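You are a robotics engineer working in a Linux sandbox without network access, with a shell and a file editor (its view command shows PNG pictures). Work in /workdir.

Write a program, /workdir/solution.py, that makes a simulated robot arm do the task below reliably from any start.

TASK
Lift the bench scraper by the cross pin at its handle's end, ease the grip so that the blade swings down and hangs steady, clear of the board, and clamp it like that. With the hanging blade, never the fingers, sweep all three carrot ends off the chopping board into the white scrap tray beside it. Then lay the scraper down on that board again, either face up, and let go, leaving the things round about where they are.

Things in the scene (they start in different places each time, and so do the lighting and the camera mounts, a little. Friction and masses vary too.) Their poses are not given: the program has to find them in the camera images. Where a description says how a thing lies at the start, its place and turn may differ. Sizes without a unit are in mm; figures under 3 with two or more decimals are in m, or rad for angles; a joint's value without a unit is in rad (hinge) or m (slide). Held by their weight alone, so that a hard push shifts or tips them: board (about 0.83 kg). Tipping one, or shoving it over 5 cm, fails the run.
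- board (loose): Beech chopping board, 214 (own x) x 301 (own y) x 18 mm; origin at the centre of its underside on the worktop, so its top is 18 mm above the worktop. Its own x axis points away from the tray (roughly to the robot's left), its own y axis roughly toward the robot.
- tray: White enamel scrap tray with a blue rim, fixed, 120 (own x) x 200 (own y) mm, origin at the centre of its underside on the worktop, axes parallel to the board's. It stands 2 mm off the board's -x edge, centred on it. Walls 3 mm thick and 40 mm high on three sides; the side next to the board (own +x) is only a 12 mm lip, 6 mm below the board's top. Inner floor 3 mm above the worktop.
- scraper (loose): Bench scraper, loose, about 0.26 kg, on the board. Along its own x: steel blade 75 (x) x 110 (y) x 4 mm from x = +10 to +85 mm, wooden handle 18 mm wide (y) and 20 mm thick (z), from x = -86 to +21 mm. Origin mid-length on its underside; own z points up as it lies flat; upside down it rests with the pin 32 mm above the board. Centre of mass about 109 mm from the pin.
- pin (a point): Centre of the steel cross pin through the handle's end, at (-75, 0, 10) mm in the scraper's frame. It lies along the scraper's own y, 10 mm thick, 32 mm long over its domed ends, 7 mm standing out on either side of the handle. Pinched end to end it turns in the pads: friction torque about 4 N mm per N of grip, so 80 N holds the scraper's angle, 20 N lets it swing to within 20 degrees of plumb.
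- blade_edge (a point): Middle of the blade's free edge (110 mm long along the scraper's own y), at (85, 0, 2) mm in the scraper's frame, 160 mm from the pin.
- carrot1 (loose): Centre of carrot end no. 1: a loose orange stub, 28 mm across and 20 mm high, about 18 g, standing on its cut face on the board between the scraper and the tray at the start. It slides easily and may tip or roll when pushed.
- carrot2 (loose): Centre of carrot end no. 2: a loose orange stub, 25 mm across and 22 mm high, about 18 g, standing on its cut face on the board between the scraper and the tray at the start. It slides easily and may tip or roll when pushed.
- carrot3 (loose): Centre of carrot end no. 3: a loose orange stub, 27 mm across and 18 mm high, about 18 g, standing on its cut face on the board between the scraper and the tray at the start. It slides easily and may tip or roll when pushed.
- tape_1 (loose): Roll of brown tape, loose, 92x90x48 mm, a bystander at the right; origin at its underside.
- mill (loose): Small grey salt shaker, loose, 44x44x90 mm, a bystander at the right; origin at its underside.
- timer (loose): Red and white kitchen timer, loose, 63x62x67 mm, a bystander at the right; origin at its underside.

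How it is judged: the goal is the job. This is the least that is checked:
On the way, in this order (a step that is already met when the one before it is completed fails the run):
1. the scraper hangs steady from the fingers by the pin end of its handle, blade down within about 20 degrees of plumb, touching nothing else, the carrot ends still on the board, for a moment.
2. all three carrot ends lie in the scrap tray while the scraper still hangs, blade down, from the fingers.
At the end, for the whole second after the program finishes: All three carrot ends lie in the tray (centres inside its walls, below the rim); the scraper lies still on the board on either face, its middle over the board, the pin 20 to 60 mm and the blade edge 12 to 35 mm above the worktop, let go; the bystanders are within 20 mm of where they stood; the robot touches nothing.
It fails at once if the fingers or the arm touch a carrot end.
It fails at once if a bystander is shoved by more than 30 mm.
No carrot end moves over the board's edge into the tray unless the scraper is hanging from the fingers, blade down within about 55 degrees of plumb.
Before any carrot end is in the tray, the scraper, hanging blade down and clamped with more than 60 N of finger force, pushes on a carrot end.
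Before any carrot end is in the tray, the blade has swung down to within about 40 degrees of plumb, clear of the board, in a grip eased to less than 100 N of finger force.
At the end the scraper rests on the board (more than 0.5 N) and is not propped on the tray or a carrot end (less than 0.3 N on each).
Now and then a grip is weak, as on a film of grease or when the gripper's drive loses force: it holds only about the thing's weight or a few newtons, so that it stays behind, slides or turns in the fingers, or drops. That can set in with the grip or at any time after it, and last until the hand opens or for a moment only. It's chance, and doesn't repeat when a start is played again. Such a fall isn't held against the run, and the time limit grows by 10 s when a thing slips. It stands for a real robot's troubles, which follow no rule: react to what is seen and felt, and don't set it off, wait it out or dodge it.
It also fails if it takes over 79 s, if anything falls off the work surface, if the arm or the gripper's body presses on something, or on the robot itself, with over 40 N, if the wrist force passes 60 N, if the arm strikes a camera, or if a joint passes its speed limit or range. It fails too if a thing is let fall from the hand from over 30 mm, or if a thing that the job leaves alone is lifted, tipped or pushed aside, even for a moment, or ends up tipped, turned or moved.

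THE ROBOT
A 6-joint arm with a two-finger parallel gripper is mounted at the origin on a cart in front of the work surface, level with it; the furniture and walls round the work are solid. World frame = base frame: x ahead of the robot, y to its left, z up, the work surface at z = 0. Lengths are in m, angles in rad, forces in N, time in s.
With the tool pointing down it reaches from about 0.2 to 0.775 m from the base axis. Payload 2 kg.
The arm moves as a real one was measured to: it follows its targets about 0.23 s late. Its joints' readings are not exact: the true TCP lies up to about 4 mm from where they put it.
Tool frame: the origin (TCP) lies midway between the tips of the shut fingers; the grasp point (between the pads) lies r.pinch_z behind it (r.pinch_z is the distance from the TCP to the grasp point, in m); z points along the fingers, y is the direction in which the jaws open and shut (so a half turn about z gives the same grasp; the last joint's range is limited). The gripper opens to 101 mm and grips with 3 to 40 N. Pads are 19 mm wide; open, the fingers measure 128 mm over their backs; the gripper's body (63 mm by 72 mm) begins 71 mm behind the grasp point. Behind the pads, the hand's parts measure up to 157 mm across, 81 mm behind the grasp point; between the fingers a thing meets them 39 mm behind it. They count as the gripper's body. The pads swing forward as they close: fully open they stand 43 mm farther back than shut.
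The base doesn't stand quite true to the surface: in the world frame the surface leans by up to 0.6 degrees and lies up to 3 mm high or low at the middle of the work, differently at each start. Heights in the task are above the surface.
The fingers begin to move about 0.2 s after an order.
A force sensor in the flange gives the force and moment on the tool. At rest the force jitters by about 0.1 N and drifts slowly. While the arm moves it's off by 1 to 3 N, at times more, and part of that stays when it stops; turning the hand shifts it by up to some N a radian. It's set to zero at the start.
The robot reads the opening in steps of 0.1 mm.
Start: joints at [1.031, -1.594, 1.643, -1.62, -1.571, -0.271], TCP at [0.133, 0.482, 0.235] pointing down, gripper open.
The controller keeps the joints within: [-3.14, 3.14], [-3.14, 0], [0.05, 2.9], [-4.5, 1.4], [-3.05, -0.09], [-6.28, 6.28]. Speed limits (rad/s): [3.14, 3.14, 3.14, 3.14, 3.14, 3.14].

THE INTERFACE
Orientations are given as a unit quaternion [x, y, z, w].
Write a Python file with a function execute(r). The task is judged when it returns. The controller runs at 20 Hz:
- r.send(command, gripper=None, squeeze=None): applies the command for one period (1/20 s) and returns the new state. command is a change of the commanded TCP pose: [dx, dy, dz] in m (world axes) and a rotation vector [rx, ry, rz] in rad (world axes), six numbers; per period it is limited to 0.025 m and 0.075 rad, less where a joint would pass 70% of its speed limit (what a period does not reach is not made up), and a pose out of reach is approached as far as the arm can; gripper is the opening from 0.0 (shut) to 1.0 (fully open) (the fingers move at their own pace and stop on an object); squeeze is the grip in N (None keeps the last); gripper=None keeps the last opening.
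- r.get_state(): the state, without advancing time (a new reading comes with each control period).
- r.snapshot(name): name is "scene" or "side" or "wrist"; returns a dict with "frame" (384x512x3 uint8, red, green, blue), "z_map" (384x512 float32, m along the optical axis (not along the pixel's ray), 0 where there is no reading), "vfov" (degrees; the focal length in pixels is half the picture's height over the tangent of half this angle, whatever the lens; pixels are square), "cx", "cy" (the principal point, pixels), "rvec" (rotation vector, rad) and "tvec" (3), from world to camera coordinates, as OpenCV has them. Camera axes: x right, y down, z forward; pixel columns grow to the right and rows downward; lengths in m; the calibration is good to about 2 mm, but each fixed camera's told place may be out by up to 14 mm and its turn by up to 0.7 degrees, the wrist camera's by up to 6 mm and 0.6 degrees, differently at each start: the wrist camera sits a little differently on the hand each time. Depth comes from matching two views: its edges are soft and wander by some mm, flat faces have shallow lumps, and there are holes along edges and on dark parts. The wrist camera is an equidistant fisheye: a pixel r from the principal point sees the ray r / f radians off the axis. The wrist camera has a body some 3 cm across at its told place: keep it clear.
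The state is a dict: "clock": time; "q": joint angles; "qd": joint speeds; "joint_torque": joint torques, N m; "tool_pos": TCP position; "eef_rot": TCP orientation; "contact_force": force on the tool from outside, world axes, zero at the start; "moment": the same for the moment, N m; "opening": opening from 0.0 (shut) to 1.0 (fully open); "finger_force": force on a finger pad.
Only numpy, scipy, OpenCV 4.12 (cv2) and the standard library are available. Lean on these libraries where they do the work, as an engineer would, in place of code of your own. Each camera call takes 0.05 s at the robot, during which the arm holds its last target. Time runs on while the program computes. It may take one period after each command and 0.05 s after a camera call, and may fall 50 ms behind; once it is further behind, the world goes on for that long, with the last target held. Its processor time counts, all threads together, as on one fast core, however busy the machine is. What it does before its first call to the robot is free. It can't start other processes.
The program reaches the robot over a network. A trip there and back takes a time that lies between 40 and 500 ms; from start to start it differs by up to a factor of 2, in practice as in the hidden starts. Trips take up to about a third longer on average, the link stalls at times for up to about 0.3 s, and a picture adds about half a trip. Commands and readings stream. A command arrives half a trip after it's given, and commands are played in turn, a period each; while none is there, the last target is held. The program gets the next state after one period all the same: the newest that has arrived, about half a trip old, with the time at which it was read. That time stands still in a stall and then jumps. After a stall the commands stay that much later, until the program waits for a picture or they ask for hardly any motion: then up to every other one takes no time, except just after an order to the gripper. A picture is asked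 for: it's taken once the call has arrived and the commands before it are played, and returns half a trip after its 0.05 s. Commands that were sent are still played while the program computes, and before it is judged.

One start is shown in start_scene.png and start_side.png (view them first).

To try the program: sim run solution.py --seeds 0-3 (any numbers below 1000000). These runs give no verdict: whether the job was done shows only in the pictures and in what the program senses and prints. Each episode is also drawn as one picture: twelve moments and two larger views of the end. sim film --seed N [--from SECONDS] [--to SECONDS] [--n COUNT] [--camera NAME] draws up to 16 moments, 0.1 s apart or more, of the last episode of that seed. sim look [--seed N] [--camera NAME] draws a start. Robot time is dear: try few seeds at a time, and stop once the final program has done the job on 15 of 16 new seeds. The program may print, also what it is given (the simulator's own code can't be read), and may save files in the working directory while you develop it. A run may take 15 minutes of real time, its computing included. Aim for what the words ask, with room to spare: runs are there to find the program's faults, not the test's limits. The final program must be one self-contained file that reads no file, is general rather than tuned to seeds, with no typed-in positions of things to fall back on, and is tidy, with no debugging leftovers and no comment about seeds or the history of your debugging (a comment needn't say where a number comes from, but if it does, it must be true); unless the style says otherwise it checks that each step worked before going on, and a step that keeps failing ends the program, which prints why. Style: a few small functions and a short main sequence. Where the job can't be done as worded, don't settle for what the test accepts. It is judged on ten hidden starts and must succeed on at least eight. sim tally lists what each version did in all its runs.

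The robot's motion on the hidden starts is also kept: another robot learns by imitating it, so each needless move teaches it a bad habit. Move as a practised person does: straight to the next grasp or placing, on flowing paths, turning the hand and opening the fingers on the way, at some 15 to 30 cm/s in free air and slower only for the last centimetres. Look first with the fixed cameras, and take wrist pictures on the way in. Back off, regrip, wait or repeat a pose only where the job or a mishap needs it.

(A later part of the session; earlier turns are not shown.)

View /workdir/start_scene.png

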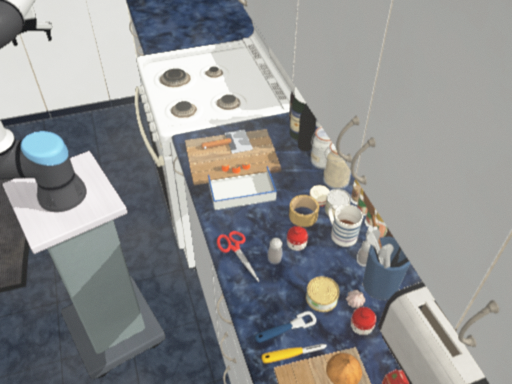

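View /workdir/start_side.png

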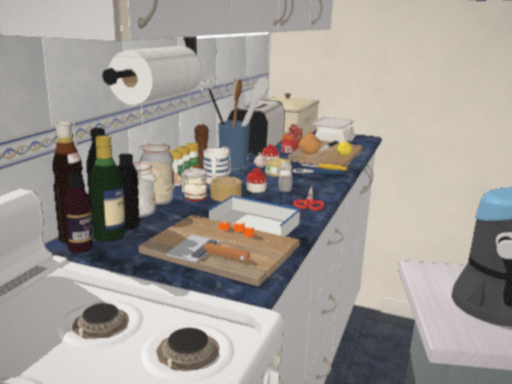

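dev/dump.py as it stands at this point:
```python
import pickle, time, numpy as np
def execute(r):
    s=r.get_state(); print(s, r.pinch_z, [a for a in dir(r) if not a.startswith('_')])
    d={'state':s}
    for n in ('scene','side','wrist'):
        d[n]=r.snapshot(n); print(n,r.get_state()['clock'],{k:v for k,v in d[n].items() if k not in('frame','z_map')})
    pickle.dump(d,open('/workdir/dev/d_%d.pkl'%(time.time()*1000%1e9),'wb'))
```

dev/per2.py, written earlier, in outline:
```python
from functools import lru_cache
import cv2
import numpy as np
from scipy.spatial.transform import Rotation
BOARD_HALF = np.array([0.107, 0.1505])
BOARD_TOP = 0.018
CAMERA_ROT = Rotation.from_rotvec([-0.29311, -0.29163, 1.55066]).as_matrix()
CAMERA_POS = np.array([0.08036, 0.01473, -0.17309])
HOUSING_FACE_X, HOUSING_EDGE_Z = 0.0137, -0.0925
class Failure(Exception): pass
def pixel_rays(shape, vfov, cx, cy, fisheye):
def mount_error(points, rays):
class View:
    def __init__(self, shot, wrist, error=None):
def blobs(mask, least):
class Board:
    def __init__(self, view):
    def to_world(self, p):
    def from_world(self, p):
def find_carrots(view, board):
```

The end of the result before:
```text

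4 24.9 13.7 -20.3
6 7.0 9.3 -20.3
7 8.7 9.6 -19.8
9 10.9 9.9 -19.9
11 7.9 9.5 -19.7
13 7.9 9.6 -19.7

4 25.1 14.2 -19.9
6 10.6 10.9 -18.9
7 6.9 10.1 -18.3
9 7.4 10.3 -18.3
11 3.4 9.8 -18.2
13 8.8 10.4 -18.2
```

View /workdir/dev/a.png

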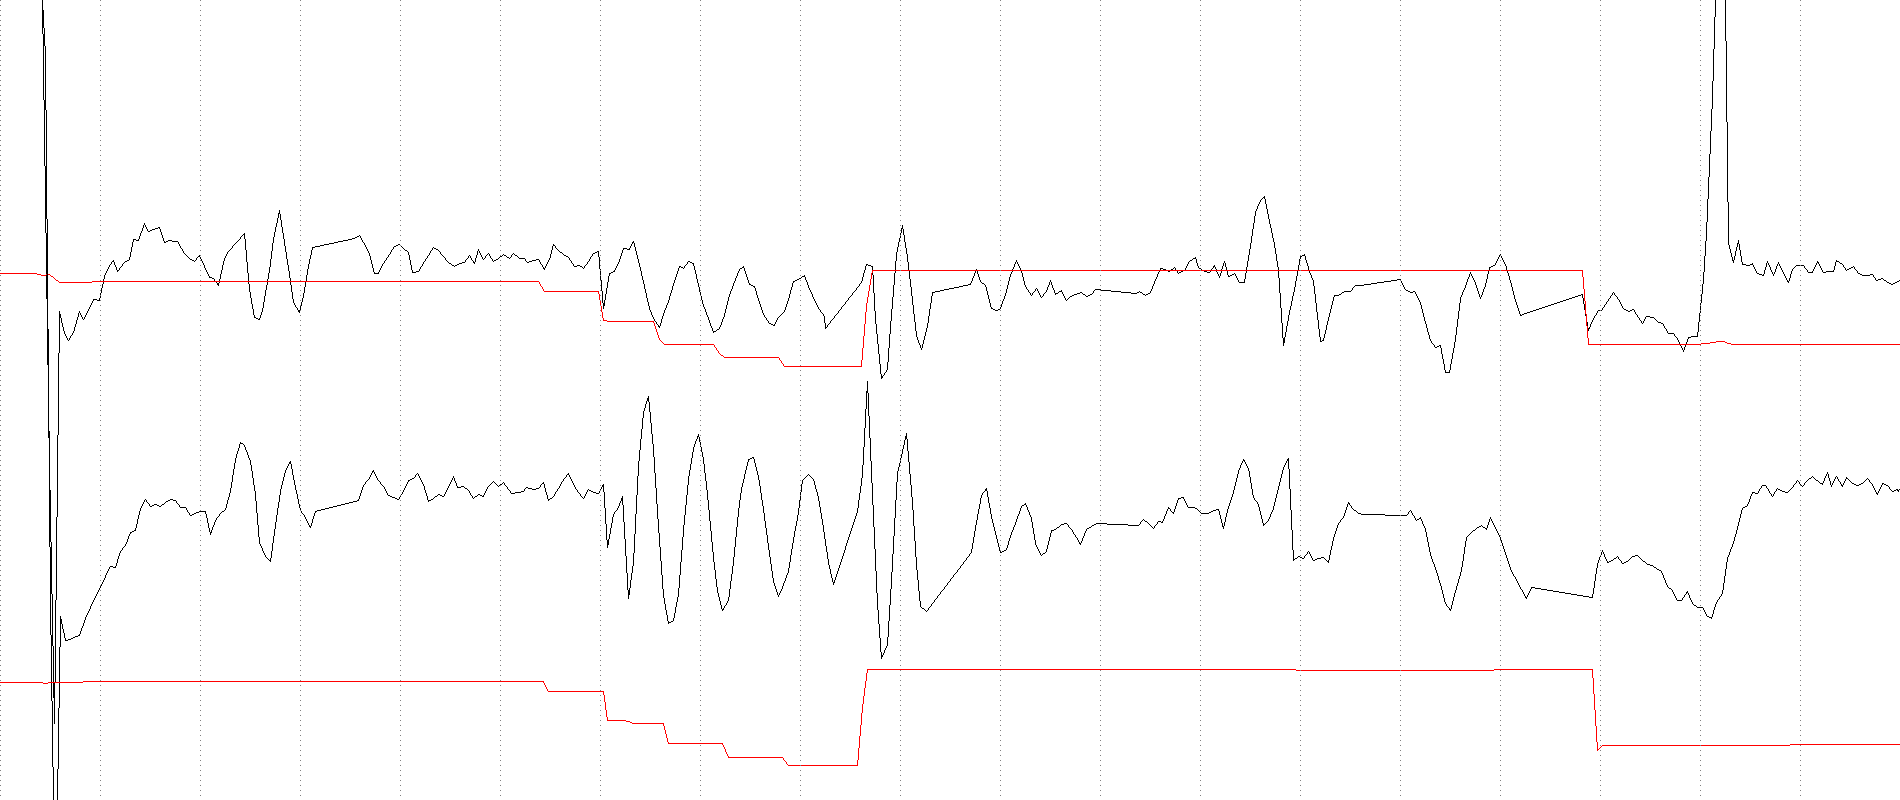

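```bash
cd /workdir/dev; mkdir -p old3; mv d_*.pkl old3; cat > dump.py <<'E'
import pickle, time
def execute(r):
    pickle.dump({'side':r.snapshot('side'),'scene':r.snapshot('scene')},open('/workdir/dev/old/d_%d.pkl'%(time.time()*1e6%1e12),'wb'))
E
cd ..; sim run dev/dump.py --seeds 8-19 | tail -1; cd dev; cat > t4.py <<'E'
from per2 import *
import pickle,glob
np.set_printoptions(precision=0,suppress=True,linewidth=200)
for f in sorted(glob.glob('old/d_*.pkl'))+sorted(glob.glob('old2/d_*.pkl')):
    d=pickle.load(open(f,'rb'));s=d['side'] if 'side' in d else d['shots'][0]
    v=View(s,0);b=Board(v);c=find_carrots(v,b);pin,yaw=find_scraper(v,b)
    p=b.from_world(v.points).reshape(-1,3);p=p[(p[:,2]>.43)&(p[:,2]<.7)&(p[:,1]<0)&(p[:,1]>-.4)]
    prof=[np.percentile(p[abs(p[:,0]-x)<.03,1],97) if (abs(p[:,0]-x)<.03).sum()>3 else np.nan for x in np.arange(-.18,.25,.06)]
    print(b.origin*1000,np.degrees(b.yaw).round(),'car y',np.percentile(c[:,1],[1,99])*1000,'x',np.percentile(c[:,0],[2,98])*1000,'pin',b.from_world(pin)[:2]*1000,np.degrees(yaw-b.yaw+np.pi/2).round(),'cab',np.array(prof)*1000)
E
python3 t4.py
```

```text
12 run
[ 531. -206.    7.] 70.0 car y [-37.  49.] x [-75. -48.] pin [ 49. 124.] 7.0 cab [-121. -113. -109. -102.  -97.  -92.  -59.  -84.]
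[ 566. -133.   29.] 75.0 car y [-39.  47.] x [-74. -51.] pin [ 60. 122.] -9.0 cab [-74. -75. -76. -75. -77. -60. -84.  nan]
[ 557. -109.   14.] 79.0 car y [-52.  45.] x [-80. -56.] pin [ 57. 102.] -5.0 cab [ -92.  -96. -100. -105.  -90. -115.   nan   nan]
[ 552. -207.    6.] 70.0 car y [-44.  51.] x [-84. -42.] pin [ 78. 119.] -17.0 cab [-104.  -99.  -95.  -88.  -84.  -79.  -46.  -71.]
[ 577. -169.   22.] 70.0 car y [-37.  50.] x [-78. -47.] pin [ 58. 132.] -12.0 cab [-98. -91. -85. -78. -75. -60. -43. -81.]
[ 573. -114.   15.] 71.0 car y [-36.  16.] x [-70. -47.] pin [40. 93.] 5.0 cab [-100.  -96.  -92.  -86.  -81.  -56.  -85.   nan]
[ 564. -122.   25.] 78.0 car y [-38.  50.] x [-85. -66.] pin [ 69. 100.] -7.0 cab [ -84.  -86.  -88.  -91.  -80. -102. -386.   nan]
[ 567. -123.   -6.] 70.0 car y [-40.  50.] x [-79. -50.] pin [ 56. 135.] -11.0 cab [-114. -108. -103.  -97.  -90.  -66.  -89. -365.]
[ 560. -156.   22.] 71.0 car y [-41.  54.] x [-87. -47.] pin [70. 91.] -16.0 cab [-99. -98. -93. -87. -84. -70. -58. -98.]
[ 561. -147.   14.] 73.0 car y [-50.  57.] x [-93. -54.] pin [48. 87.] 8.0 cab [-102. -100.  -97.  -94.  -91.  -64.  -92. -371.]
[ 556. -157.   21.] 72.0 car y [-32.  44.] x [-88. -49.] pin [ 65. 131.] -18.0 cab [-102.  -99.  -95.  -94.  -91.  -61.  -87. -246.]
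[ 543. -150.   12.] 69.0 car y [-37.  42.] x [-72. -56.] pin [61. 89.] -6.0 cab [-117. -111. -106. -100.  -94.  -59.  -75. -111.]
[ 550. -189.   25.] 73.0 car y [-37.  43.] x [-90. -54.] pin [41. 77.] 13.0 cab [-103. -100.  -98.  -93.  -89.  -88.  -68.  -94.]
[ 547. -216.   30.] 75.0 car y [-53.  50.] x [-85. -54.] pin [ 45. 116.] 2.0 cab [-77. -79. -78. -78. -76. -77. -54. -77.]
[ 552. -180.   13.] 70.0 car y [-48.  49.] x [-79. -43.] pin [ 61. 111.] 2.0 cab [-98. -95. -87. -81. -75. -68. -44. -72.]
[ 568. -151.   16.] 70.0 car y [-35.  48.] x [-87. -62.] pin [ 44. 120.] 1.0 cab [-108. -102.  -95.  -90.  -85.  -53.  -78. -170.]
[ 536. -206.   16.] 73.0 car y [-33.  48.] x [-92. -66.] pin [62. 99.] -16.0 cab [-106. -103. -101.  -96.  -95.  -93.  -68.  -90.]
[ 551. -184.   25.] 74.0 car y [-37.  45.] x [-78. -48.] pin [69. 95.] -5.0 cab [-84. -82. -79. -81. -81. -79. -58. -83.]
[ 550. -200.    7.] 69.0 car y [-38.  53.] x [-82. -46.] pin [ 67. 100.] -11.0 cab [-113. -106. -100.  -94.  -88.  -81.  -52.  -76.]
[ 600. -165.   22.] 72.0 car y [-42.  51.] x [-78. -48.] pin [ 31. 125.] 13.0 cab [ -56.  -53.  -49.  -46.  -41.  -17.  -36. -131.]
```

```bash
cd /workdir/dev; cat > t5.py <<'E'
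from per2 import *
import pickle,glob
ims=[]
for f in sorted(glob.glob('old/d_*.pkl'))+sorted(glob.glob('old2/d_*.pkl')):
    d=pickle.load(open(f,'rb'));s=d['side'] if 'side' in d else d['shots'][0]
    v=View(s,0);b=Board(v);p=b.from_world(v.points)
    w=np.argwhere(np.linalg.norm(p,axis=2)<.01).mean(0).astype(int);sl=np.s_[w[0]-30:w[0]+25,w[1]-45:w[1]+45]
    a=s['frame'][sl][...,::-1];r=cv2.applyColorMap(((v.redness-b.redness)[sl]/.7*255).clip(0,255).astype('u1'),cv2.COLORMAP_TURBO)
    ims.append(cv2.resize(np.vstack([a,r]),None,fx=4,fy=4,interpolation=0))
cv2.imwrite('a.png',np.vstack([np.hstack(ims[i:i+5]) for i in range(0,20,5)]))
E
python3 t5.py
```

View /workdir/dev/a.png

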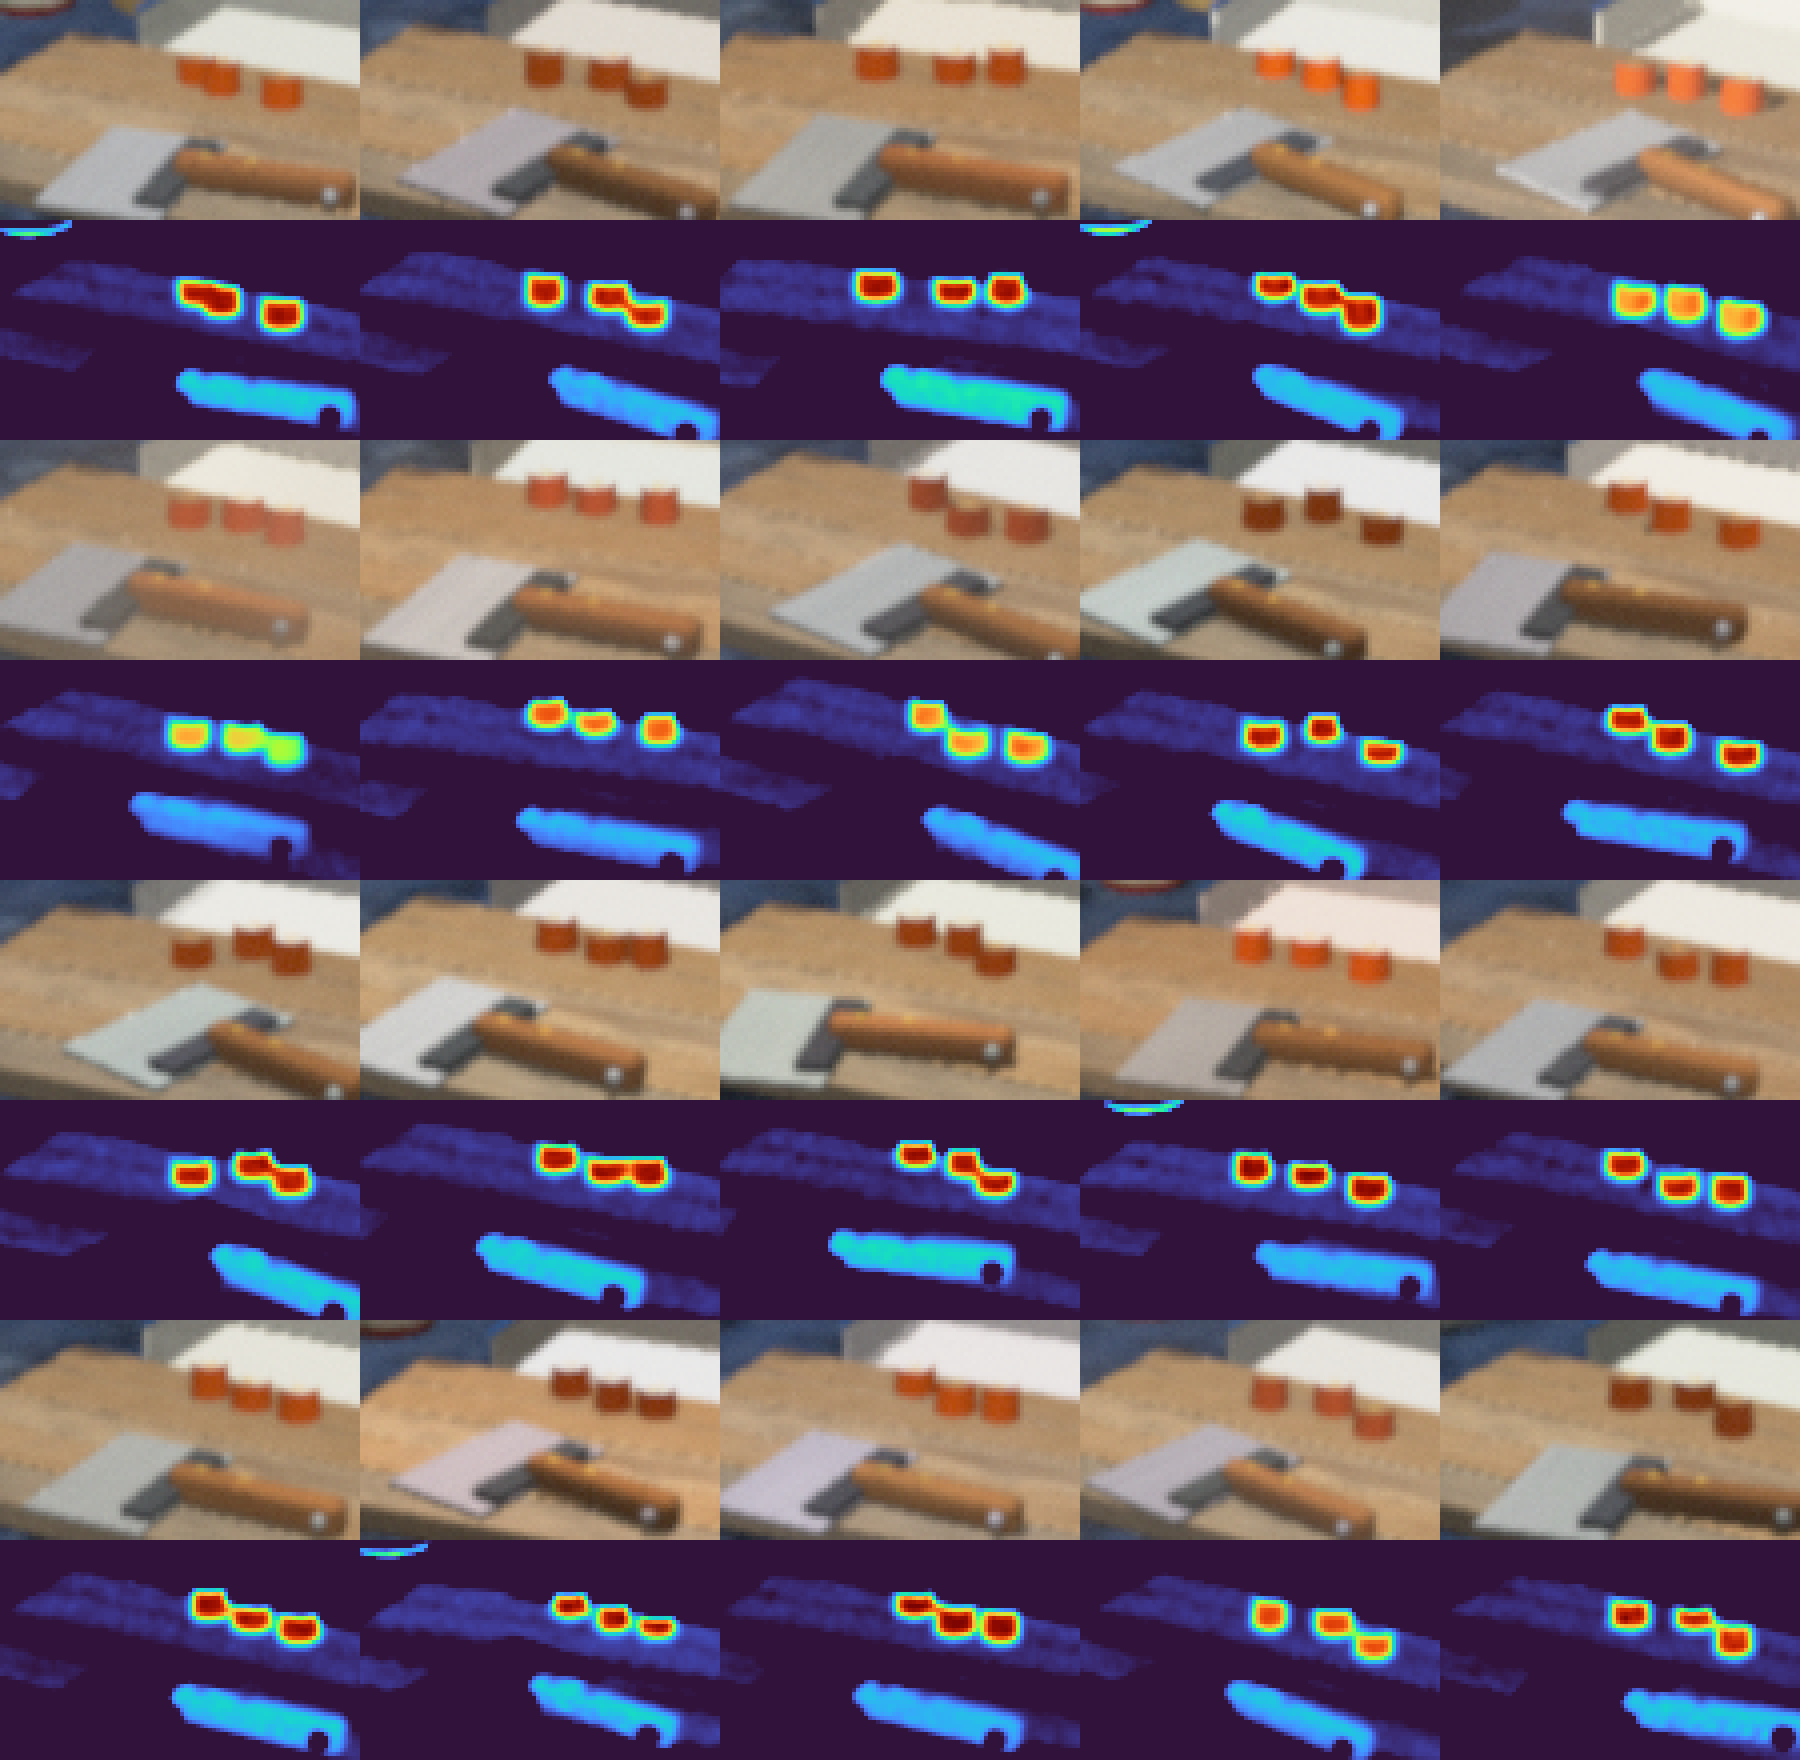

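```bash
cd /workdir; cat > solution.py <<'E'
"""Sweep three carrot ends into the scrap tray with a bench scraper hung from its cross pin.

Lengths are in m and angles in rad. A pose is [x, y, z, yaw, pitch] of the downward-pointing
tool; pitch swings the fingers toward the tool's +x, the side of the wrist camera and the blade.
Board coordinates start in the middle of the board's top: +x leads away from the tray and
+y toward the robot.
"""
from collections import namedtuple
from functools import lru_cache

import cv2
import numpy as np
from scipy.spatial.transform import Rotation

# The things.
BOARD_HALF = np.array([0.107, 0.1505])
BOARD_THICKNESS = 0.018
TRAY_LENGTH, TRAY_HALF_INSIDE = 0.120, 0.097
BLADE_HALF = 0.055
PIN_TO_EDGE, PIN_TO_END, HANDLE_HALF = 0.160, 0.011, 0.010

# The hand: the wrist camera's nominal mount and a landmark on the housing, in the tool frame.
CAMERA_ROT = Rotation.from_rotvec([-0.29311, -0.29163, 1.55066]).as_matrix()
CAMERA_POS = np.array([0.08036, 0.01473, -0.17309])
HOUSING_FACE_X, HOUSING_EDGE_Z = 0.0137, -0.0925
WRIST_ROOM = 0.06                    # the wrist's radius plus a margin
FULL_GAP = 0.101
OPEN = 0.55
CLAMP, EASED = 40.0, 5.0             # squeeze, N
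FIRM = 31.0                          # least pad force of a sound clamp, N
PIN_GAP = (0.025, 0.035)             # finger gap with the pin pinched end to end
EMPTY_GAP = 0.008

# The motion.
PERIOD = 0.05
TURN_SPEED = 1.2
PIN_DEPTH = 0.006                    # the pin is pinched this far behind the TCP
LOOK_HEIGHT = 0.13                   # TCP above the pin for the wrist picture
HANG_HEIGHT = 0.188                  # TCP above the board while the blade swings down
BLADE_GAP = 0.006                    # blade edge above the board while sweeping
MAX_LEAN = np.radians(17)
ATTEMPTS, SWEEPS = 4, 3

Scraper = namedtuple("Scraper", "pin axis pixels")   # lying, in board coordinates
Hold = namedtuple("Hold", "lean pin edge")           # hanging, (x, z) in the tool frame


class Failure(Exception):
    """The job cannot go on."""


class Slip(Exception):
    """The grip is lost or unsound, so the scraper has to be taken anew."""


# ---------------------------------------------------------------- seeing

@lru_cache
def pixel_rays(shape, vfov, cx, cy, fisheye):
    """The ray of each pixel, scaled to unit depth."""
    f = shape[0] / 2 / np.tan(np.radians(vfov) / 2)
    u, v = np.meshgrid((np.arange(shape[1]) - cx) / f, (np.arange(shape[0]) - cy) / f)
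    angle = np.maximum(np.hypot(u, v), 1e-9)
    scale = np.tan(angle) / angle if fisheye else 1.0
    return np.dstack([u * scale, v * scale, np.ones(shape)])


def camera_points(shot, fisheye):
    depth = shot["z_map"]
    rays = pixel_rays(depth.shape, shot["vfov"], shot["cx"], shot["cy"], fisheye)
    return rays * np.where(depth > 0, depth, np.nan)[..., None]


def mount_error(shot):
    """How far a wrist picture shows the half-open, empty hand off its place in the tool frame."""
    x, y, z = (camera_points(shot, True) @ CAMERA_ROT.T + CAMERA_POS).transpose(2, 0, 1)
    housing = (abs(x - HOUSING_FACE_X) < 0.012) & (abs(y) < 0.02) & (z < -0.08) & (z > -0.12)
    face_x = np.median(x[housing & (z < -0.104)])
    pads = (abs(x - face_x + 0.004) < 0.004) & (abs(y) < 0.05) & (abs(z + 0.027) < 0.008)
    mid_y = np.mean(np.percentile(y[pads], [1, 99]))
    strip = housing & (abs(y - mid_y) < 0.008) & (x > face_x - 0.003)
    slopes = (z[strip] - CAMERA_POS[2]) / (x[strip] - CAMERA_POS[0])
    edge_z = np.sort(CAMERA_POS[2] + slopes * (face_x - CAMERA_POS[0]))[-10]
    return np.array([face_x - HOUSING_FACE_X, mid_y, edge_z - HOUSING_EDGE_Z])


class View:
    """A picture as points and colour cues. A wrist picture comes with its mount error."""

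    def __init__(self, shot, error=None):
        points = camera_points(shot, fisheye=error is not None)
        if error is not None:
            points -= error @ CAMERA_ROT
            self.in_tool = points @ CAMERA_ROT.T + CAMERA_POS
        self.points = (points - shot["tvec"]) @ cv2.Rodrigues(shot["rvec"])[0]
        rgb = cv2.GaussianBlur(shot["frame"].astype(np.float32), (3, 3), 0) + 1
        hue, saturation, value = cv2.split(cv2.cvtColor(rgb, cv2.COLOR_RGB2HSV))
        self.warm = (hue < 60) & (saturation > 0.2) & (value > 30)
        self.redness = np.log(rgb[..., 0] / rgb[..., 1])


def blobs(mask, least):
    """The mask's connected parts of at least so many pixels, largest first."""
    _, labels, stats, _ = cv2.connectedComponentsWithStats(mask.astype(np.uint8))
    areas = stats[1:, cv2.CC_STAT_AREA]
    return [labels == i + 1 for i in np.argsort(-areas) if areas[i] >= least]


def main_axis(points):
    middle = points.mean(0)
    return middle, np.linalg.svd(points - middle, full_matrices=False)[2][0]


class Board:
    """The board's frame, from its top face, its edge at the tray and its edge nearest the robot."""

    def __init__(self, view):
        x, y, z = view.points.transpose(2, 0, 1)
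        found = blobs(view.warm & (abs(z - BOARD_THICKNESS) < 0.04) & (np.hypot(x, y) < 0.85), 1500)
        if not found:
            raise Failure("the board is not in view")
        wood = view.points[found[0]][::2]
        rows = np.c_[wood[:, :2], np.ones(len(wood))]
        flat = np.ones(len(wood), bool)
        for band in (0.008, 0.005, 0.003, 0.003):
            plane = np.linalg.lstsq(rows[flat], wood[flat, 2], rcond=None)[0]
            flat = abs(rows @ plane - wood[:, 2]) < band
        top = wood[flat, :2]
        turn = np.radians(cv2.minAreaRect(top.astype(np.float32))[2])
        self.yaw = (turn + np.pi / 4) % (np.pi / 2) + np.pi / 4
        self.axes = Rotation.from_euler("z", self.yaw).as_matrix()
        level = self.axes[:2, :2]
        self.axes[2, :2] = plane[:2] @ level
        x, y = (top @ level).T
        centre = level @ ([np.percentile(x, 0.3), np.percentile(y, 99.7)] + BOARD_HALF * [1, -1])
        self.origin = np.r_[centre, plane @ np.r_[centre, 1]]
        self.redness = np.median(view.redness[found[0]])

    def local(self, points):
        return (points - self.origin) @ np.linalg.inv(self.axes).T

    def pose(self, point, heading=np.pi, pitch=0.0):
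        """The pose with the TCP at a board point; the default heading faces the tray."""
        yaw = (self.yaw + heading + 1.25 * np.pi) % (2 * np.pi) - 1.25 * np.pi
        return np.r_[self.origin + self.axes @ point, yaw, pitch]


def find_scraper(view, board):
    """The lying scraper, known as a raised wooden bar with steel beyond one end, or None."""
    p = board.local(view.points)
    beyond = (abs(p[..., :2]) - BOARD_HALF).max(2)
    height = p[..., 2] + BOARD_THICKNESS * (beyond > 0.008)
    nearby = (beyond < 0.16) & (p[..., 2] < 0.07)
    redness = view.redness - board.redness
    steel = p[nearby & ~view.warm & (p[..., 2] > 0.002)]
    best, most_steel = None, 100
    for pixels in blobs(nearby & view.warm & (redness > 0.04) & (height > 0.009), 80):
        bar = p[pixels & (redness < 2.2 * np.median(redness[pixels]))]
        middle, axis = main_axis(bar)
        for axis in (axis, -axis):
            across = np.cross([0, 0, 1], axis) / np.hypot(*axis[:2])
            frame = np.array([axis, across, np.cross(axis, across)])
            along, side, up = frame @ (bar - middle).T
            (start, end), flanks = np.percentile(along, [0.5, 99.5]), np.percentile(side, [2, 98])
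            ahead, aside, _ = frame @ (steel - middle).T
            blade = np.sum((abs(ahead - end - 0.03) < 0.025) & (abs(aside) < 0.045))
            if 0.075 < end - start < 0.13 and np.ptp(flanks) < 0.05 and blade > most_steel:
                offset = [start + 0.010, flanks.mean(), np.percentile(up, 65) - HANDLE_HALF]
                best, most_steel = Scraper(middle + offset @ frame, axis, pixels), blade
    return best


def find_carrots(view, board, scraper=None):
    """Board points of the carrot ends: those still on the board, and those in the tray."""
    p = board.local(view.points)
    mask = view.warm & (view.redness > board.redness + 0.22) & (abs(p[..., 2]) < 0.035)
    if scraper is not None:
        mask &= cv2.dilate(scraper.pixels.astype(np.uint8), np.ones((5, 5), np.uint8)) == 0
    on_board = mask & (abs(p[..., :2]) < BOARD_HALF + 0.003).all(2) & (p[..., 2] > 0)
    in_tray = (mask & (abs(p[..., 0] + BOARD_HALF[0] + TRAY_LENGTH / 2) < TRAY_LENGTH / 2)
               & (abs(p[..., 1]) < TRAY_HALF_INSIDE))
    return np.vstack([np.empty((0, 3))] + [p[part] for part in blobs(on_board, 15)]), p[in_tray]


def find_hold(view):
    """How the scraper sits in the raised hand, from the handle's face toward the camera."""
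    strip = view.in_tool[view.warm & (abs(view.in_tool[..., 1]) < 0.006)][:, [0, 2]]
    reach = np.linalg.norm(strip, axis=1)
    face = strip[(reach > 0.025) & (reach < 0.06) & (strip[:, 1] > -0.03)]
    if len(face) < 50:
        raise Slip("the handle is not in the hand")
    middle, axis = main_axis(face)
    axis *= np.sign(axis @ middle)
    normal = np.array([axis[1], -axis[0]])
    end = np.percentile(strip[reach < 0.04] @ axis, 3)
    pin = axis * (end + PIN_TO_END) + normal * (middle @ normal - HANDLE_HALF)
    return Hold(np.arctan2(*axis), pin, pin + axis * PIN_TO_EDGE - normal * HANDLE_HALF)


class Scene:
    """What is known of the work, in board coordinates so that the cameras' errors cancel."""

    def __init__(self, r):
        self.r = r
        self.error = None
        view = View(r.snapshot("side"))
        self.board = self.side_board = Board(view)
        self.read(view)
        x, y, z = self.board.local(view.points).transpose(2, 0, 1)
        cabinet = y[(z > 0.4) & (abs(x + 0.03) < 0.13) & (y < 0)]
        self.least_y = np.percentile(cabinet, 97) + WRIST_ROOM if len(cabinet) else -np.inf

    def read(self, view):
        self.scraper = find_scraper(view, self.side_board)
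        self.carrots, self.in_tray = find_carrots(view, self.side_board, self.scraper)

    def side_look(self):
        self.read(View(self.r.snapshot("side")))

    def wrist_look(self):
        shot = self.r.snapshot("wrist")
        if self.error is None:
            self.error = mount_error(shot)
        return View(shot, self.error)

    def lane(self):
        """Where the blade starts (x) and the line it follows (y) to take the carrot ends along."""
        if not len(self.carrots):
            return -0.07, max(0.0, self.least_y)
        far, near = np.percentile(self.carrots[:, 1], [0.5, 99.5])
        lowest, highest = near - BLADE_HALF - 0.004, far + BLADE_HALF + 0.004
        y = max(lowest, min(highest, max((far + near) / 2, self.least_y)))
        limit = TRAY_HALF_INSIDE - BLADE_HALF - 0.005
        return np.percentile(self.carrots[:, 0], 98) + 0.025, np.clip(y, -limit, limit)


# ---------------------------------------------------------------- moving

def orientation(pose):
    return Rotation.from_euler("ZYX", [pose[3], -pose[4], np.pi])


class Arm:
    """Streams poses and grip orders, and raises Slip when a held scraper leaves the fingers."""

    def __init__(self, r):
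        self.r = r
        self.state = r.get_state()
        self.rotation = Rotation.from_quat(self.state["eef_rot"])
        self.pose = np.r_[self.state["tool_pos"], self.rotation.as_euler("ZYX")[0], 0.0]
        self.holding = False

    @property
    def gap(self):
        return self.state["opening"] * FULL_GAP

    def step(self, pose=None, **grip):
        pose = self.pose if pose is None else pose
        rotation = orientation(pose)
        turn = (rotation * self.rotation.inv()).as_rotvec()
        self.state = self.r.send(np.r_[pose[:3] - self.pose[:3], turn], **grip)
        self.pose, self.rotation = pose, rotation
        if self.holding and self.gap < EMPTY_GAP:
            self.holding = False
            raise Slip("the scraper slid out of the fingers")

    def plan(self, legs):
        """One pose a period along (pose, speed) legs, with corners, start and stop rounded."""
        knots = np.array([self.pose] + [pose for pose, _ in legs])
        moves = np.diff(knots, axis=0)
        travel = np.linalg.norm(moves[:, :3], axis=1) / [speed for _, speed in legs]
        times = np.r_[0, np.cumsum(np.maximum(travel, np.hypot(*moves[:, 3:].T) / TURN_SPEED))]
        window = np.hanning(15)[1:-1]
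        pad = (len(window) - 1) * PERIOD
        clock = np.arange(PERIOD - pad, times[-1] + pad + PERIOD, PERIOD)
        return np.array([np.convolve(np.interp(clock, times, knot), window / window.sum(), "valid")
                         for knot in knots.T]).T

    def move(self, legs, **grip):
        for pose in self.plan(legs):
            self.step(pose, **grip)
            grip = {}

    def work_fingers(self, done, **grip):
        """Gives a grip order and stays until done() holds, for 2 s at most."""
        for _ in range(40):
            self.step(**grip)
            grip = {}
            if done():
                return

    def check_clamp(self):
        force = self.state["finger_force"]
        if not PIN_GAP[0] < self.gap < PIN_GAP[1] or force < FIRM:
            raise Slip(f"unsound grip ({self.gap * 1000:.0f} mm, {force:.0f} N)")


def heading(scraper):
    return np.arctan2(scraper.axis[1], scraper.axis[0])


def blade_pose(board, hold, x, y, height=BLADE_GAP):
    """The pose that puts the hanging blade's edge at a board point, facing the tray."""
    return board.pose([x + hold.edge[0], y, height + hold.edge[1]])


# ---------------------------------------------------------------- the steps

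def grasp(arm, scene):
    """Goes over the pin, finds it exactly with the wrist camera and pinches it end to end."""
    rough = scene.scraper
    if rough is None:
        raise Failure("the scraper is not in view")
    over = rough.pin + 0.02 * rough.axis + [0, 0, LOOK_HEIGHT]
    if over[1] < scene.least_y - 0.01:
        raise Failure("the pin lies under the wall cabinet, where the wrist has no room")
    arm.move([(scene.board.pose(over, heading(rough)), 0.3)], gripper=OPEN, squeeze=CLAMP)
    view = scene.wrist_look()
    if scene.board is scene.side_board:
        scene.board = Board(view)
    scraper = find_scraper(view, scene.board)
    if scraper is None:
        raise Slip("the wrist camera does not see the scraper")
    scene.scraper = scraper
    pinch = scene.board.pose(scraper.pin - [0, 0, PIN_DEPTH], heading(scraper))
    arm.move([(pinch + [0, 0, 0.03, 0, 0], 0.2), (pinch, 0.07)])
    arm.work_fingers(lambda: arm.state["finger_force"] > FIRM, gripper=0.0)
    arm.check_clamp()
    arm.holding = True


def lift(arm, scene):
    """Raises the pin in an arc about the blade's edge, then turns to the start of the lane."""
    scraper, legs = scene.scraper, []
    for ahead, up, speed in ((0.003, 0.03, 0.1), (0.035, 0.11, 0.2), (0.075, HANG_HEIGHT, 0.2)):
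        x, y, _ = scraper.pin + ahead * scraper.axis
        z = min(scraper.pin[2] + up, HANG_HEIGHT)
        legs.append((scene.board.pose([x, max(y, scene.least_y), z], heading(scraper)), speed))
    x, y = scene.lane()
    arm.move(legs + [(scene.board.pose([x + 0.015, y, HANG_HEIGHT]), 0.2)])
    arm.check_clamp()


def hang(arm, scene):
    """Eases the grip smoothly, lets the blade settle, clamps it and returns how it hangs."""
    for share in np.cos(np.linspace(0, np.pi / 2, 36)) ** 2:
        arm.step(squeeze=EASED + (0.65 * CLAMP - EASED) * share)
    swing = []
    while len(swing) < 12 or (np.ptp(swing[-12:]) > 0.07 and len(swing) < 60):
        arm.step()
        swing.append(arm.rotation.inv().apply(arm.state["moment"])[1])
    for squeeze in np.linspace(EASED, CLAMP, 8)[1:]:
        arm.step(squeeze=squeeze)
    arm.work_fingers(lambda: arm.state["finger_force"] > FIRM)
    view = scene.wrist_look()
    scene.board, hold = Board(view), find_hold(view)
    arm.check_clamp()
    if abs(hold.lean) > MAX_LEAN:
        raise Slip(f"the blade hangs {np.degrees(hold.lean):.0f} degrees off plumb")
    return hold


def sweep(arm, scene, hold):
    """Pushes the carrot ends over the board's edge, again if the side camera sees any left."""
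    legs = []
    for _ in range(SWEEPS):
        if not len(scene.carrots):
            return hold
        x, y = scene.lane()
        if legs:
            legs = [(arm.pose + [0, 0, 0.03, 0, 0], 0.15),
                    (blade_pose(scene.board, hold, x + 0.005, y, 0.036), 0.2)]
        end = -BOARD_HALF[0] - 0.02
        legs += [(blade_pose(scene.board, hold, x, y), 0.08),
                 (blade_pose(scene.board, hold, end, y), 0.09)]
        reached = blade_pose(scene.board, hold, x - 0.01, y)
        for pose in arm.plan(legs):
            arm.step(pose)
            if scene.board.local(pose[:3])[0] > scene.board.local(reached[:3])[0]:
                arm.check_clamp()
        scene.side_look()
        hold = find_hold(scene.wrist_look())
    if len(scene.carrots):
        print("A carrot end is still on the board.")
    return hold


def lay_down(arm, scene, hold):
    """Swings the blade forward so that it cannot jam upright, and lowers the pin about its edge."""
    x, y, _ = scene.board.local(arm.pose[:3])
    x = max(x - hold.edge[0] + 0.01, -BOARD_HALF[0] + 0.015)
    y = max(y, scene.least_y + 0.025)
    first = max(hold.lean, np.radians(28))
    pitch = min(first - hold.lean, np.radians(16))
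    legs = []
    for share in np.linspace(0, 1, 9):
        lean = first + (np.pi / 2 - first) * share
        back = PIN_TO_EDGE * np.sin(lean) - HANDLE_HALF * np.cos(lean) + min(0.03 * share, 0.012)
        up = PIN_TO_EDGE * np.cos(lean) + HANDLE_HALF * np.sin(lean)
        up += max(hold.pin[1] + 0.002, -PIN_DEPTH)
        pose = scene.board.pose([x + back, y, up], pitch=pitch * max(0, 1 - 1.4 * share))
        legs.append((pose, 0.16 if share < 1 else 0.07))
    path = arm.plan(legs)
    for i, pose in enumerate(path):
        arm.step(pose, squeeze=2 * EASED if i == len(path) * 2 // 3 else None)


def set_down_for_regrip(arm, scene):
    """Lays a badly held scraper behind the carrot ends, so that opening does not drop it."""
    try:
        hold = find_hold(scene.wrist_look())
        x, y = scene.lane()
        arm.move([(blade_pose(scene.board, hold, x - 0.015, y, height), 0.12)
                  for height in (0.03, BLADE_GAP)])
        lay_down(arm, scene, hold)
    except Slip as why:
        print(f"While setting it down: {why}.")


def let_go(arm, scene):
    """Opens the fingers, rises clear and looks where everything lies."""
    arm.holding = False
    arm.work_fingers(lambda: arm.gap > PIN_GAP[1], gripper=OPEN)
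    clear = max(arm.pose[2], scene.board.origin[2] + 0.11)
    arm.move([(np.r_[arm.pose[:2], clear, arm.pose[3], 0.0], 0.2)])
    scene.side_look()
    if scene.scraper is None:
        scene.scraper = find_scraper(scene.wrist_look(), scene.board)


def job_done(scene):
    """No carrot end is left, and the scraper lies on the board, clear of the tray."""
    if len(scene.carrots) or scene.scraper is None:
        return False
    if not len(scene.in_tray):
        raise Failure("the carrot ends are neither on the board nor seen in the tray")
    pin, axis, _ = scene.scraper
    middle, edge = pin + axis * 0.075, pin + axis * PIN_TO_EDGE
    corner = edge[0] - BLADE_HALF * abs(axis[1])
    return ((abs(middle[:2]) < BOARD_HALF - 0.01).all() and 0.003 < pin[2] < 0.04
            and min(pin[0] - PIN_TO_END, corner) > -BOARD_HALF[0])


def execute(r):
    try:
        arm, scene = Arm(r), Scene(r)
        if not len(scene.carrots):
            raise Failure("no carrot ends are seen on the board")
        for _ in range(ATTEMPTS):
            try:
                grasp(arm, scene)
                lift(arm, scene)
                hold = hang(arm, scene)
                hold = sweep(arm, scene, hold)
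                lay_down(arm, scene, hold)
            except Slip as why:
                print(f"Mishap: {why}.")
                if arm.holding:
                    set_down_for_regrip(arm, scene)
            let_go(arm, scene)
            if job_done(scene):
                print("Done: the carrot ends are in the tray and the scraper lies on the board.")
                return
        raise Failure(f"the job is still not done after {ATTEMPTS} attempts")
    except Failure as why:
        print(f"Stopped: {why}.")
E
cd dev; cat > wrap.txt <<'E'

import pickle, time
_execute=execute
class Rec:
    def __init__(s,r): s.r=r; s.d={'shots':[],'log':[],'ev':[]}
    def get_state(s): return s.r.get_state()
    def send(s,c,gripper=None,squeeze=None):
        x=s.r.send(c,gripper=gripper,squeeze=squeeze); y=dict(x); y['sq']=squeeze; y['c']=c; s.d['log'].append(y); return x
    def snapshot(s,n):
        x=s.r.snapshot(n); y=dict(x); y['state']=s.r.get_state(); y['name']=n; s.d['shots'].append(y); return x
def execute(r):
    R=Rec(r); g=globals(); np.set_printoptions(precision=1,suppress=True,linewidth=200)
    def wrapf(n):
        f=g[n]
        def h(arm,scene,*a):
            i=len(R.d['log']); t=r.get_state()['clock']; o=None
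            try:
                o=f(arm,scene,*a); return o
            finally:
                L=R.d['log'][i:]; R.d['ev'].append((n,i,len(R.d['log']))); R.d['err']=scene.error
                F=np.array([s['contact_force'] for s in L]) if L else np.zeros((1,3))
                m='%-8s %.1f-%.1f Fz %.1f..%.1f gap %.1f ff %.0f'%(n,t,r.get_state()['clock'],F[:,2].min(),F[:,2].max(),arm.gap*1000,arm.state['finger_force'])
                if o is not None: m+=' lean %.1f pin %s'%(np.degrees(o.lean),o.pin*1000)
                if n in('grasp','let_go') and scene.scraper is not None: m+=' pin %s head %.0f'%(scene.scraper.pin*1000,np.degrees(heading(scene.scraper)))
                if n=='grasp': m+=' lane %s least %.0f'%(np.array(scene.lane())*1000,scene.least_y*1000)
                if n in('sweep','let_go'): m+=' left %d tray %d'%(len(scene.carrots),len(scene.in_tray))
                print(m)
        g[n]=h
    for n in('grasp','lift','hang','sweep','lay_down','let_go'): wrapf(n)
    try: _execute(R)
    finally:
        f='/workdir/dev/d_%d.pkl'%(time.time()*1000%1e9); print(f); pickle.dump(R.d,open(f,'wb'))
E
cat > mk.sh <<'E'
cat /workdir/solution.py /workdir/dev/wrap.txt > /workdir/dev/logged.py
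E
sh mk.sh; cat > t6.py <<'E'
import sys;sys.path.insert(0,'..')
from solution import *
import pickle,glob
np.set_printoptions(precision=1,suppress=True,linewidth=200)
class R:
    def __init__(s,x):s.x=x
    def snapshot(s,n):return s.x
for f in sorted(glob.glob('old*/d_*.pkl')):
    d=pickle.load(open(f,'rb'));s=d['side'] if 'side' in d else d['shots'][0]
    S=Scene(R(s));print(S.scraper.pin*1000,np.degrees(heading(S.scraper)).round(),np.percentile(S.carrots[:,1],[.5,99.5])*1000,np.array(S.lane())*1000,round(S.least_y*1000),len(S.in_tray))
    if 'old2' in f:
        for k in(3,5):
            s=d['shots'][k];e=mount_error(s);v=View(s,e);b=Board(v);q=find_scraper(v,b);print('   ',e*1000,b.origin*1000,q.pin*1000,np.degrees(heading(q)).round(1))
    if 'old3' in f:
        e=mount_error(d['shots'][1])
        for k in(4,7,11,13,16):
            h=find_hold(View(d['shots'][k],e));print('   ',np.degrees(h.lean).round(1),h.pin*1000,h.edge*1000)
        for k in(12,18):
            S.read(View(d['shots'][k]));print('   ',S.scraper and S.scraper.pin*1000,len(S.carrots),len(S.in_tray))
        print('   ',find_scraper(View(d['shots'][17],e),Board(View(d['shots'][7],e))).pin*1000,job_done(S))
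E
python3 t6.py
```

```text
[ 51.4 124.1   5.5] -81.0 [-43.2  50.4] [-18.    3.6] -37 0
[ 62.3 121.2   8.2] -98.0 [-44.5  48.4] [-25.1   2. ] -15 0
[ 55.6 101.5   7.3] -94.0 [-52.8  47.7] [-30.8  -2.5] -35 0
[ 78.1 118.2   7.2] -104.0 [-50.1  53.3] [-17.1   1.6] -24 0
[ 60.3 131.2   8.3] -101.0 [-43.6  50.8] [-21.7   3.6] -15 0
[40.4 93.   6. ] -84.0 [-44.6  41.8] [-22.5  -1.4] -23 0
[70.2 99.5  6.1] -94.0 [-40.8  52.9] [-40.2   6.1] -25 0
[ 58.2 134.9   8. ] -100.0 [-43.7  54. ] [-24.2   5.2] -34 0
[70.3 90.1  7. ] -103.0 [-44.8  55.3] [-21.2   5.3] -25 0
[47.6 86.2  6.3] -78.0 [-53.4  57.1] [-26.8   1.8] -33 0
[ 66.1 130.6   9.1] -106.0 [-36.   45.6] [-25.    4.8] -31 0
[66.3 88.3  9.2] -95.0 [-42.   43.8] [-30.    0.9] -34 0
[40.6 77.1  6.6] -75.0 [-41.8  44.2] [-29.3   1.2] -30 0
[ 46.8 116.4   8.7] -84.0 [-58.4  49.1] [-28.7  -4.7] -17 2
[ 64.2 109.7   6.8] -89.0 [-50.   51.6] [-18.5   0.8] -17 0
[ 47.  119.3   8.4] -86.0 [-37.7  46.5] [-36.3   4.4] -26 0
[64.1 98.1  7.6] -105.0 [-33.3  52.3] [-39.7   9.5] -36 0
    [ 2.9  1.2 -0.4] [ 536.6 -212.4   14.7] [ 70.2 100.1   9.7] -105.9
    [ 2.9  0.7 -0.4] [ 536.2 -212.2   15. ] [70.2 98.7  9.9] -106.3
[67.2 94.8  7.1] -94.0 [-38.8  47.1] [-23.5   4.2] -20 0
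    [-0.6  2.1 -7.3] [ 558.7 -193.7   16.7] [74.4 94.3  9.8] -95.6
    [-0.6  1.8 -7.4] [ 558.5 -193.6   16.7] [73.6 94.2  9.8] -95.4
[66.5 99.3  6.7] -98.0 [-43.4  53.8] [-20.2   5.2] -29 0
    [0.  0.3 0.9] [ 548.7 -196.6   17.1] [74.3 99.9  9.7] -101.4
    [0.  0.1 1.3] [ 548.6 -196.4   17.4] [74.6 99.7  9.8] -101.7
[ 33.6 125.4   7. ] -79.0 [-45.3  52.9] [-22.3  13.7] 17 0
    [-0.8 -2.  -4.5] [ 597.3 -176.5   16.9] [ 40.5 127.5  10. ] -79.0
    [-0.8 -1.8 -4.6] [ 597.7 -175.    16.9] [ 40.1 127.   10. ] -79.3
[64.1 98.1  7.6] -105.0 [-33.3  52.3] [-39.7   9.5] -36 0
    27.4 [-3.1 -6.9] [ 61.7 139.7]
    16.1 [-8.3 -6.2] [ 26.4 150.3]
    18.2 [-10.6  -5.1] [ 30. 150.]
    7.0 [-1.  -8.2] [  8.7 151.8]
    91.6 [ 3.  -6.4] [163.2  -0.8]
    None 0 35
    [85.3  2.2  8.1] 0 44
    [92.2  8.5 10.1] True
[66.5 99.3  6.7] -98.0 [-43.4  53.8] [-20.2   5.2] -29 0
    34.8 [-7.5 -3. ] [ 75.6 134. ]
    9.4 [-3.3 -6.9] [ 12.9 152.6]
    14.0 [-10.   -4.8] [ 19.1 152.9]
    14.5 [-5.8 -5.7] [ 24.6 151.7]
    89.9 [ 4.  -6.7] [164.    3.5]
    None 66 0
    [87.4  2.2  6. ] 64 14
    [86.9  8.3  9.1] False
```

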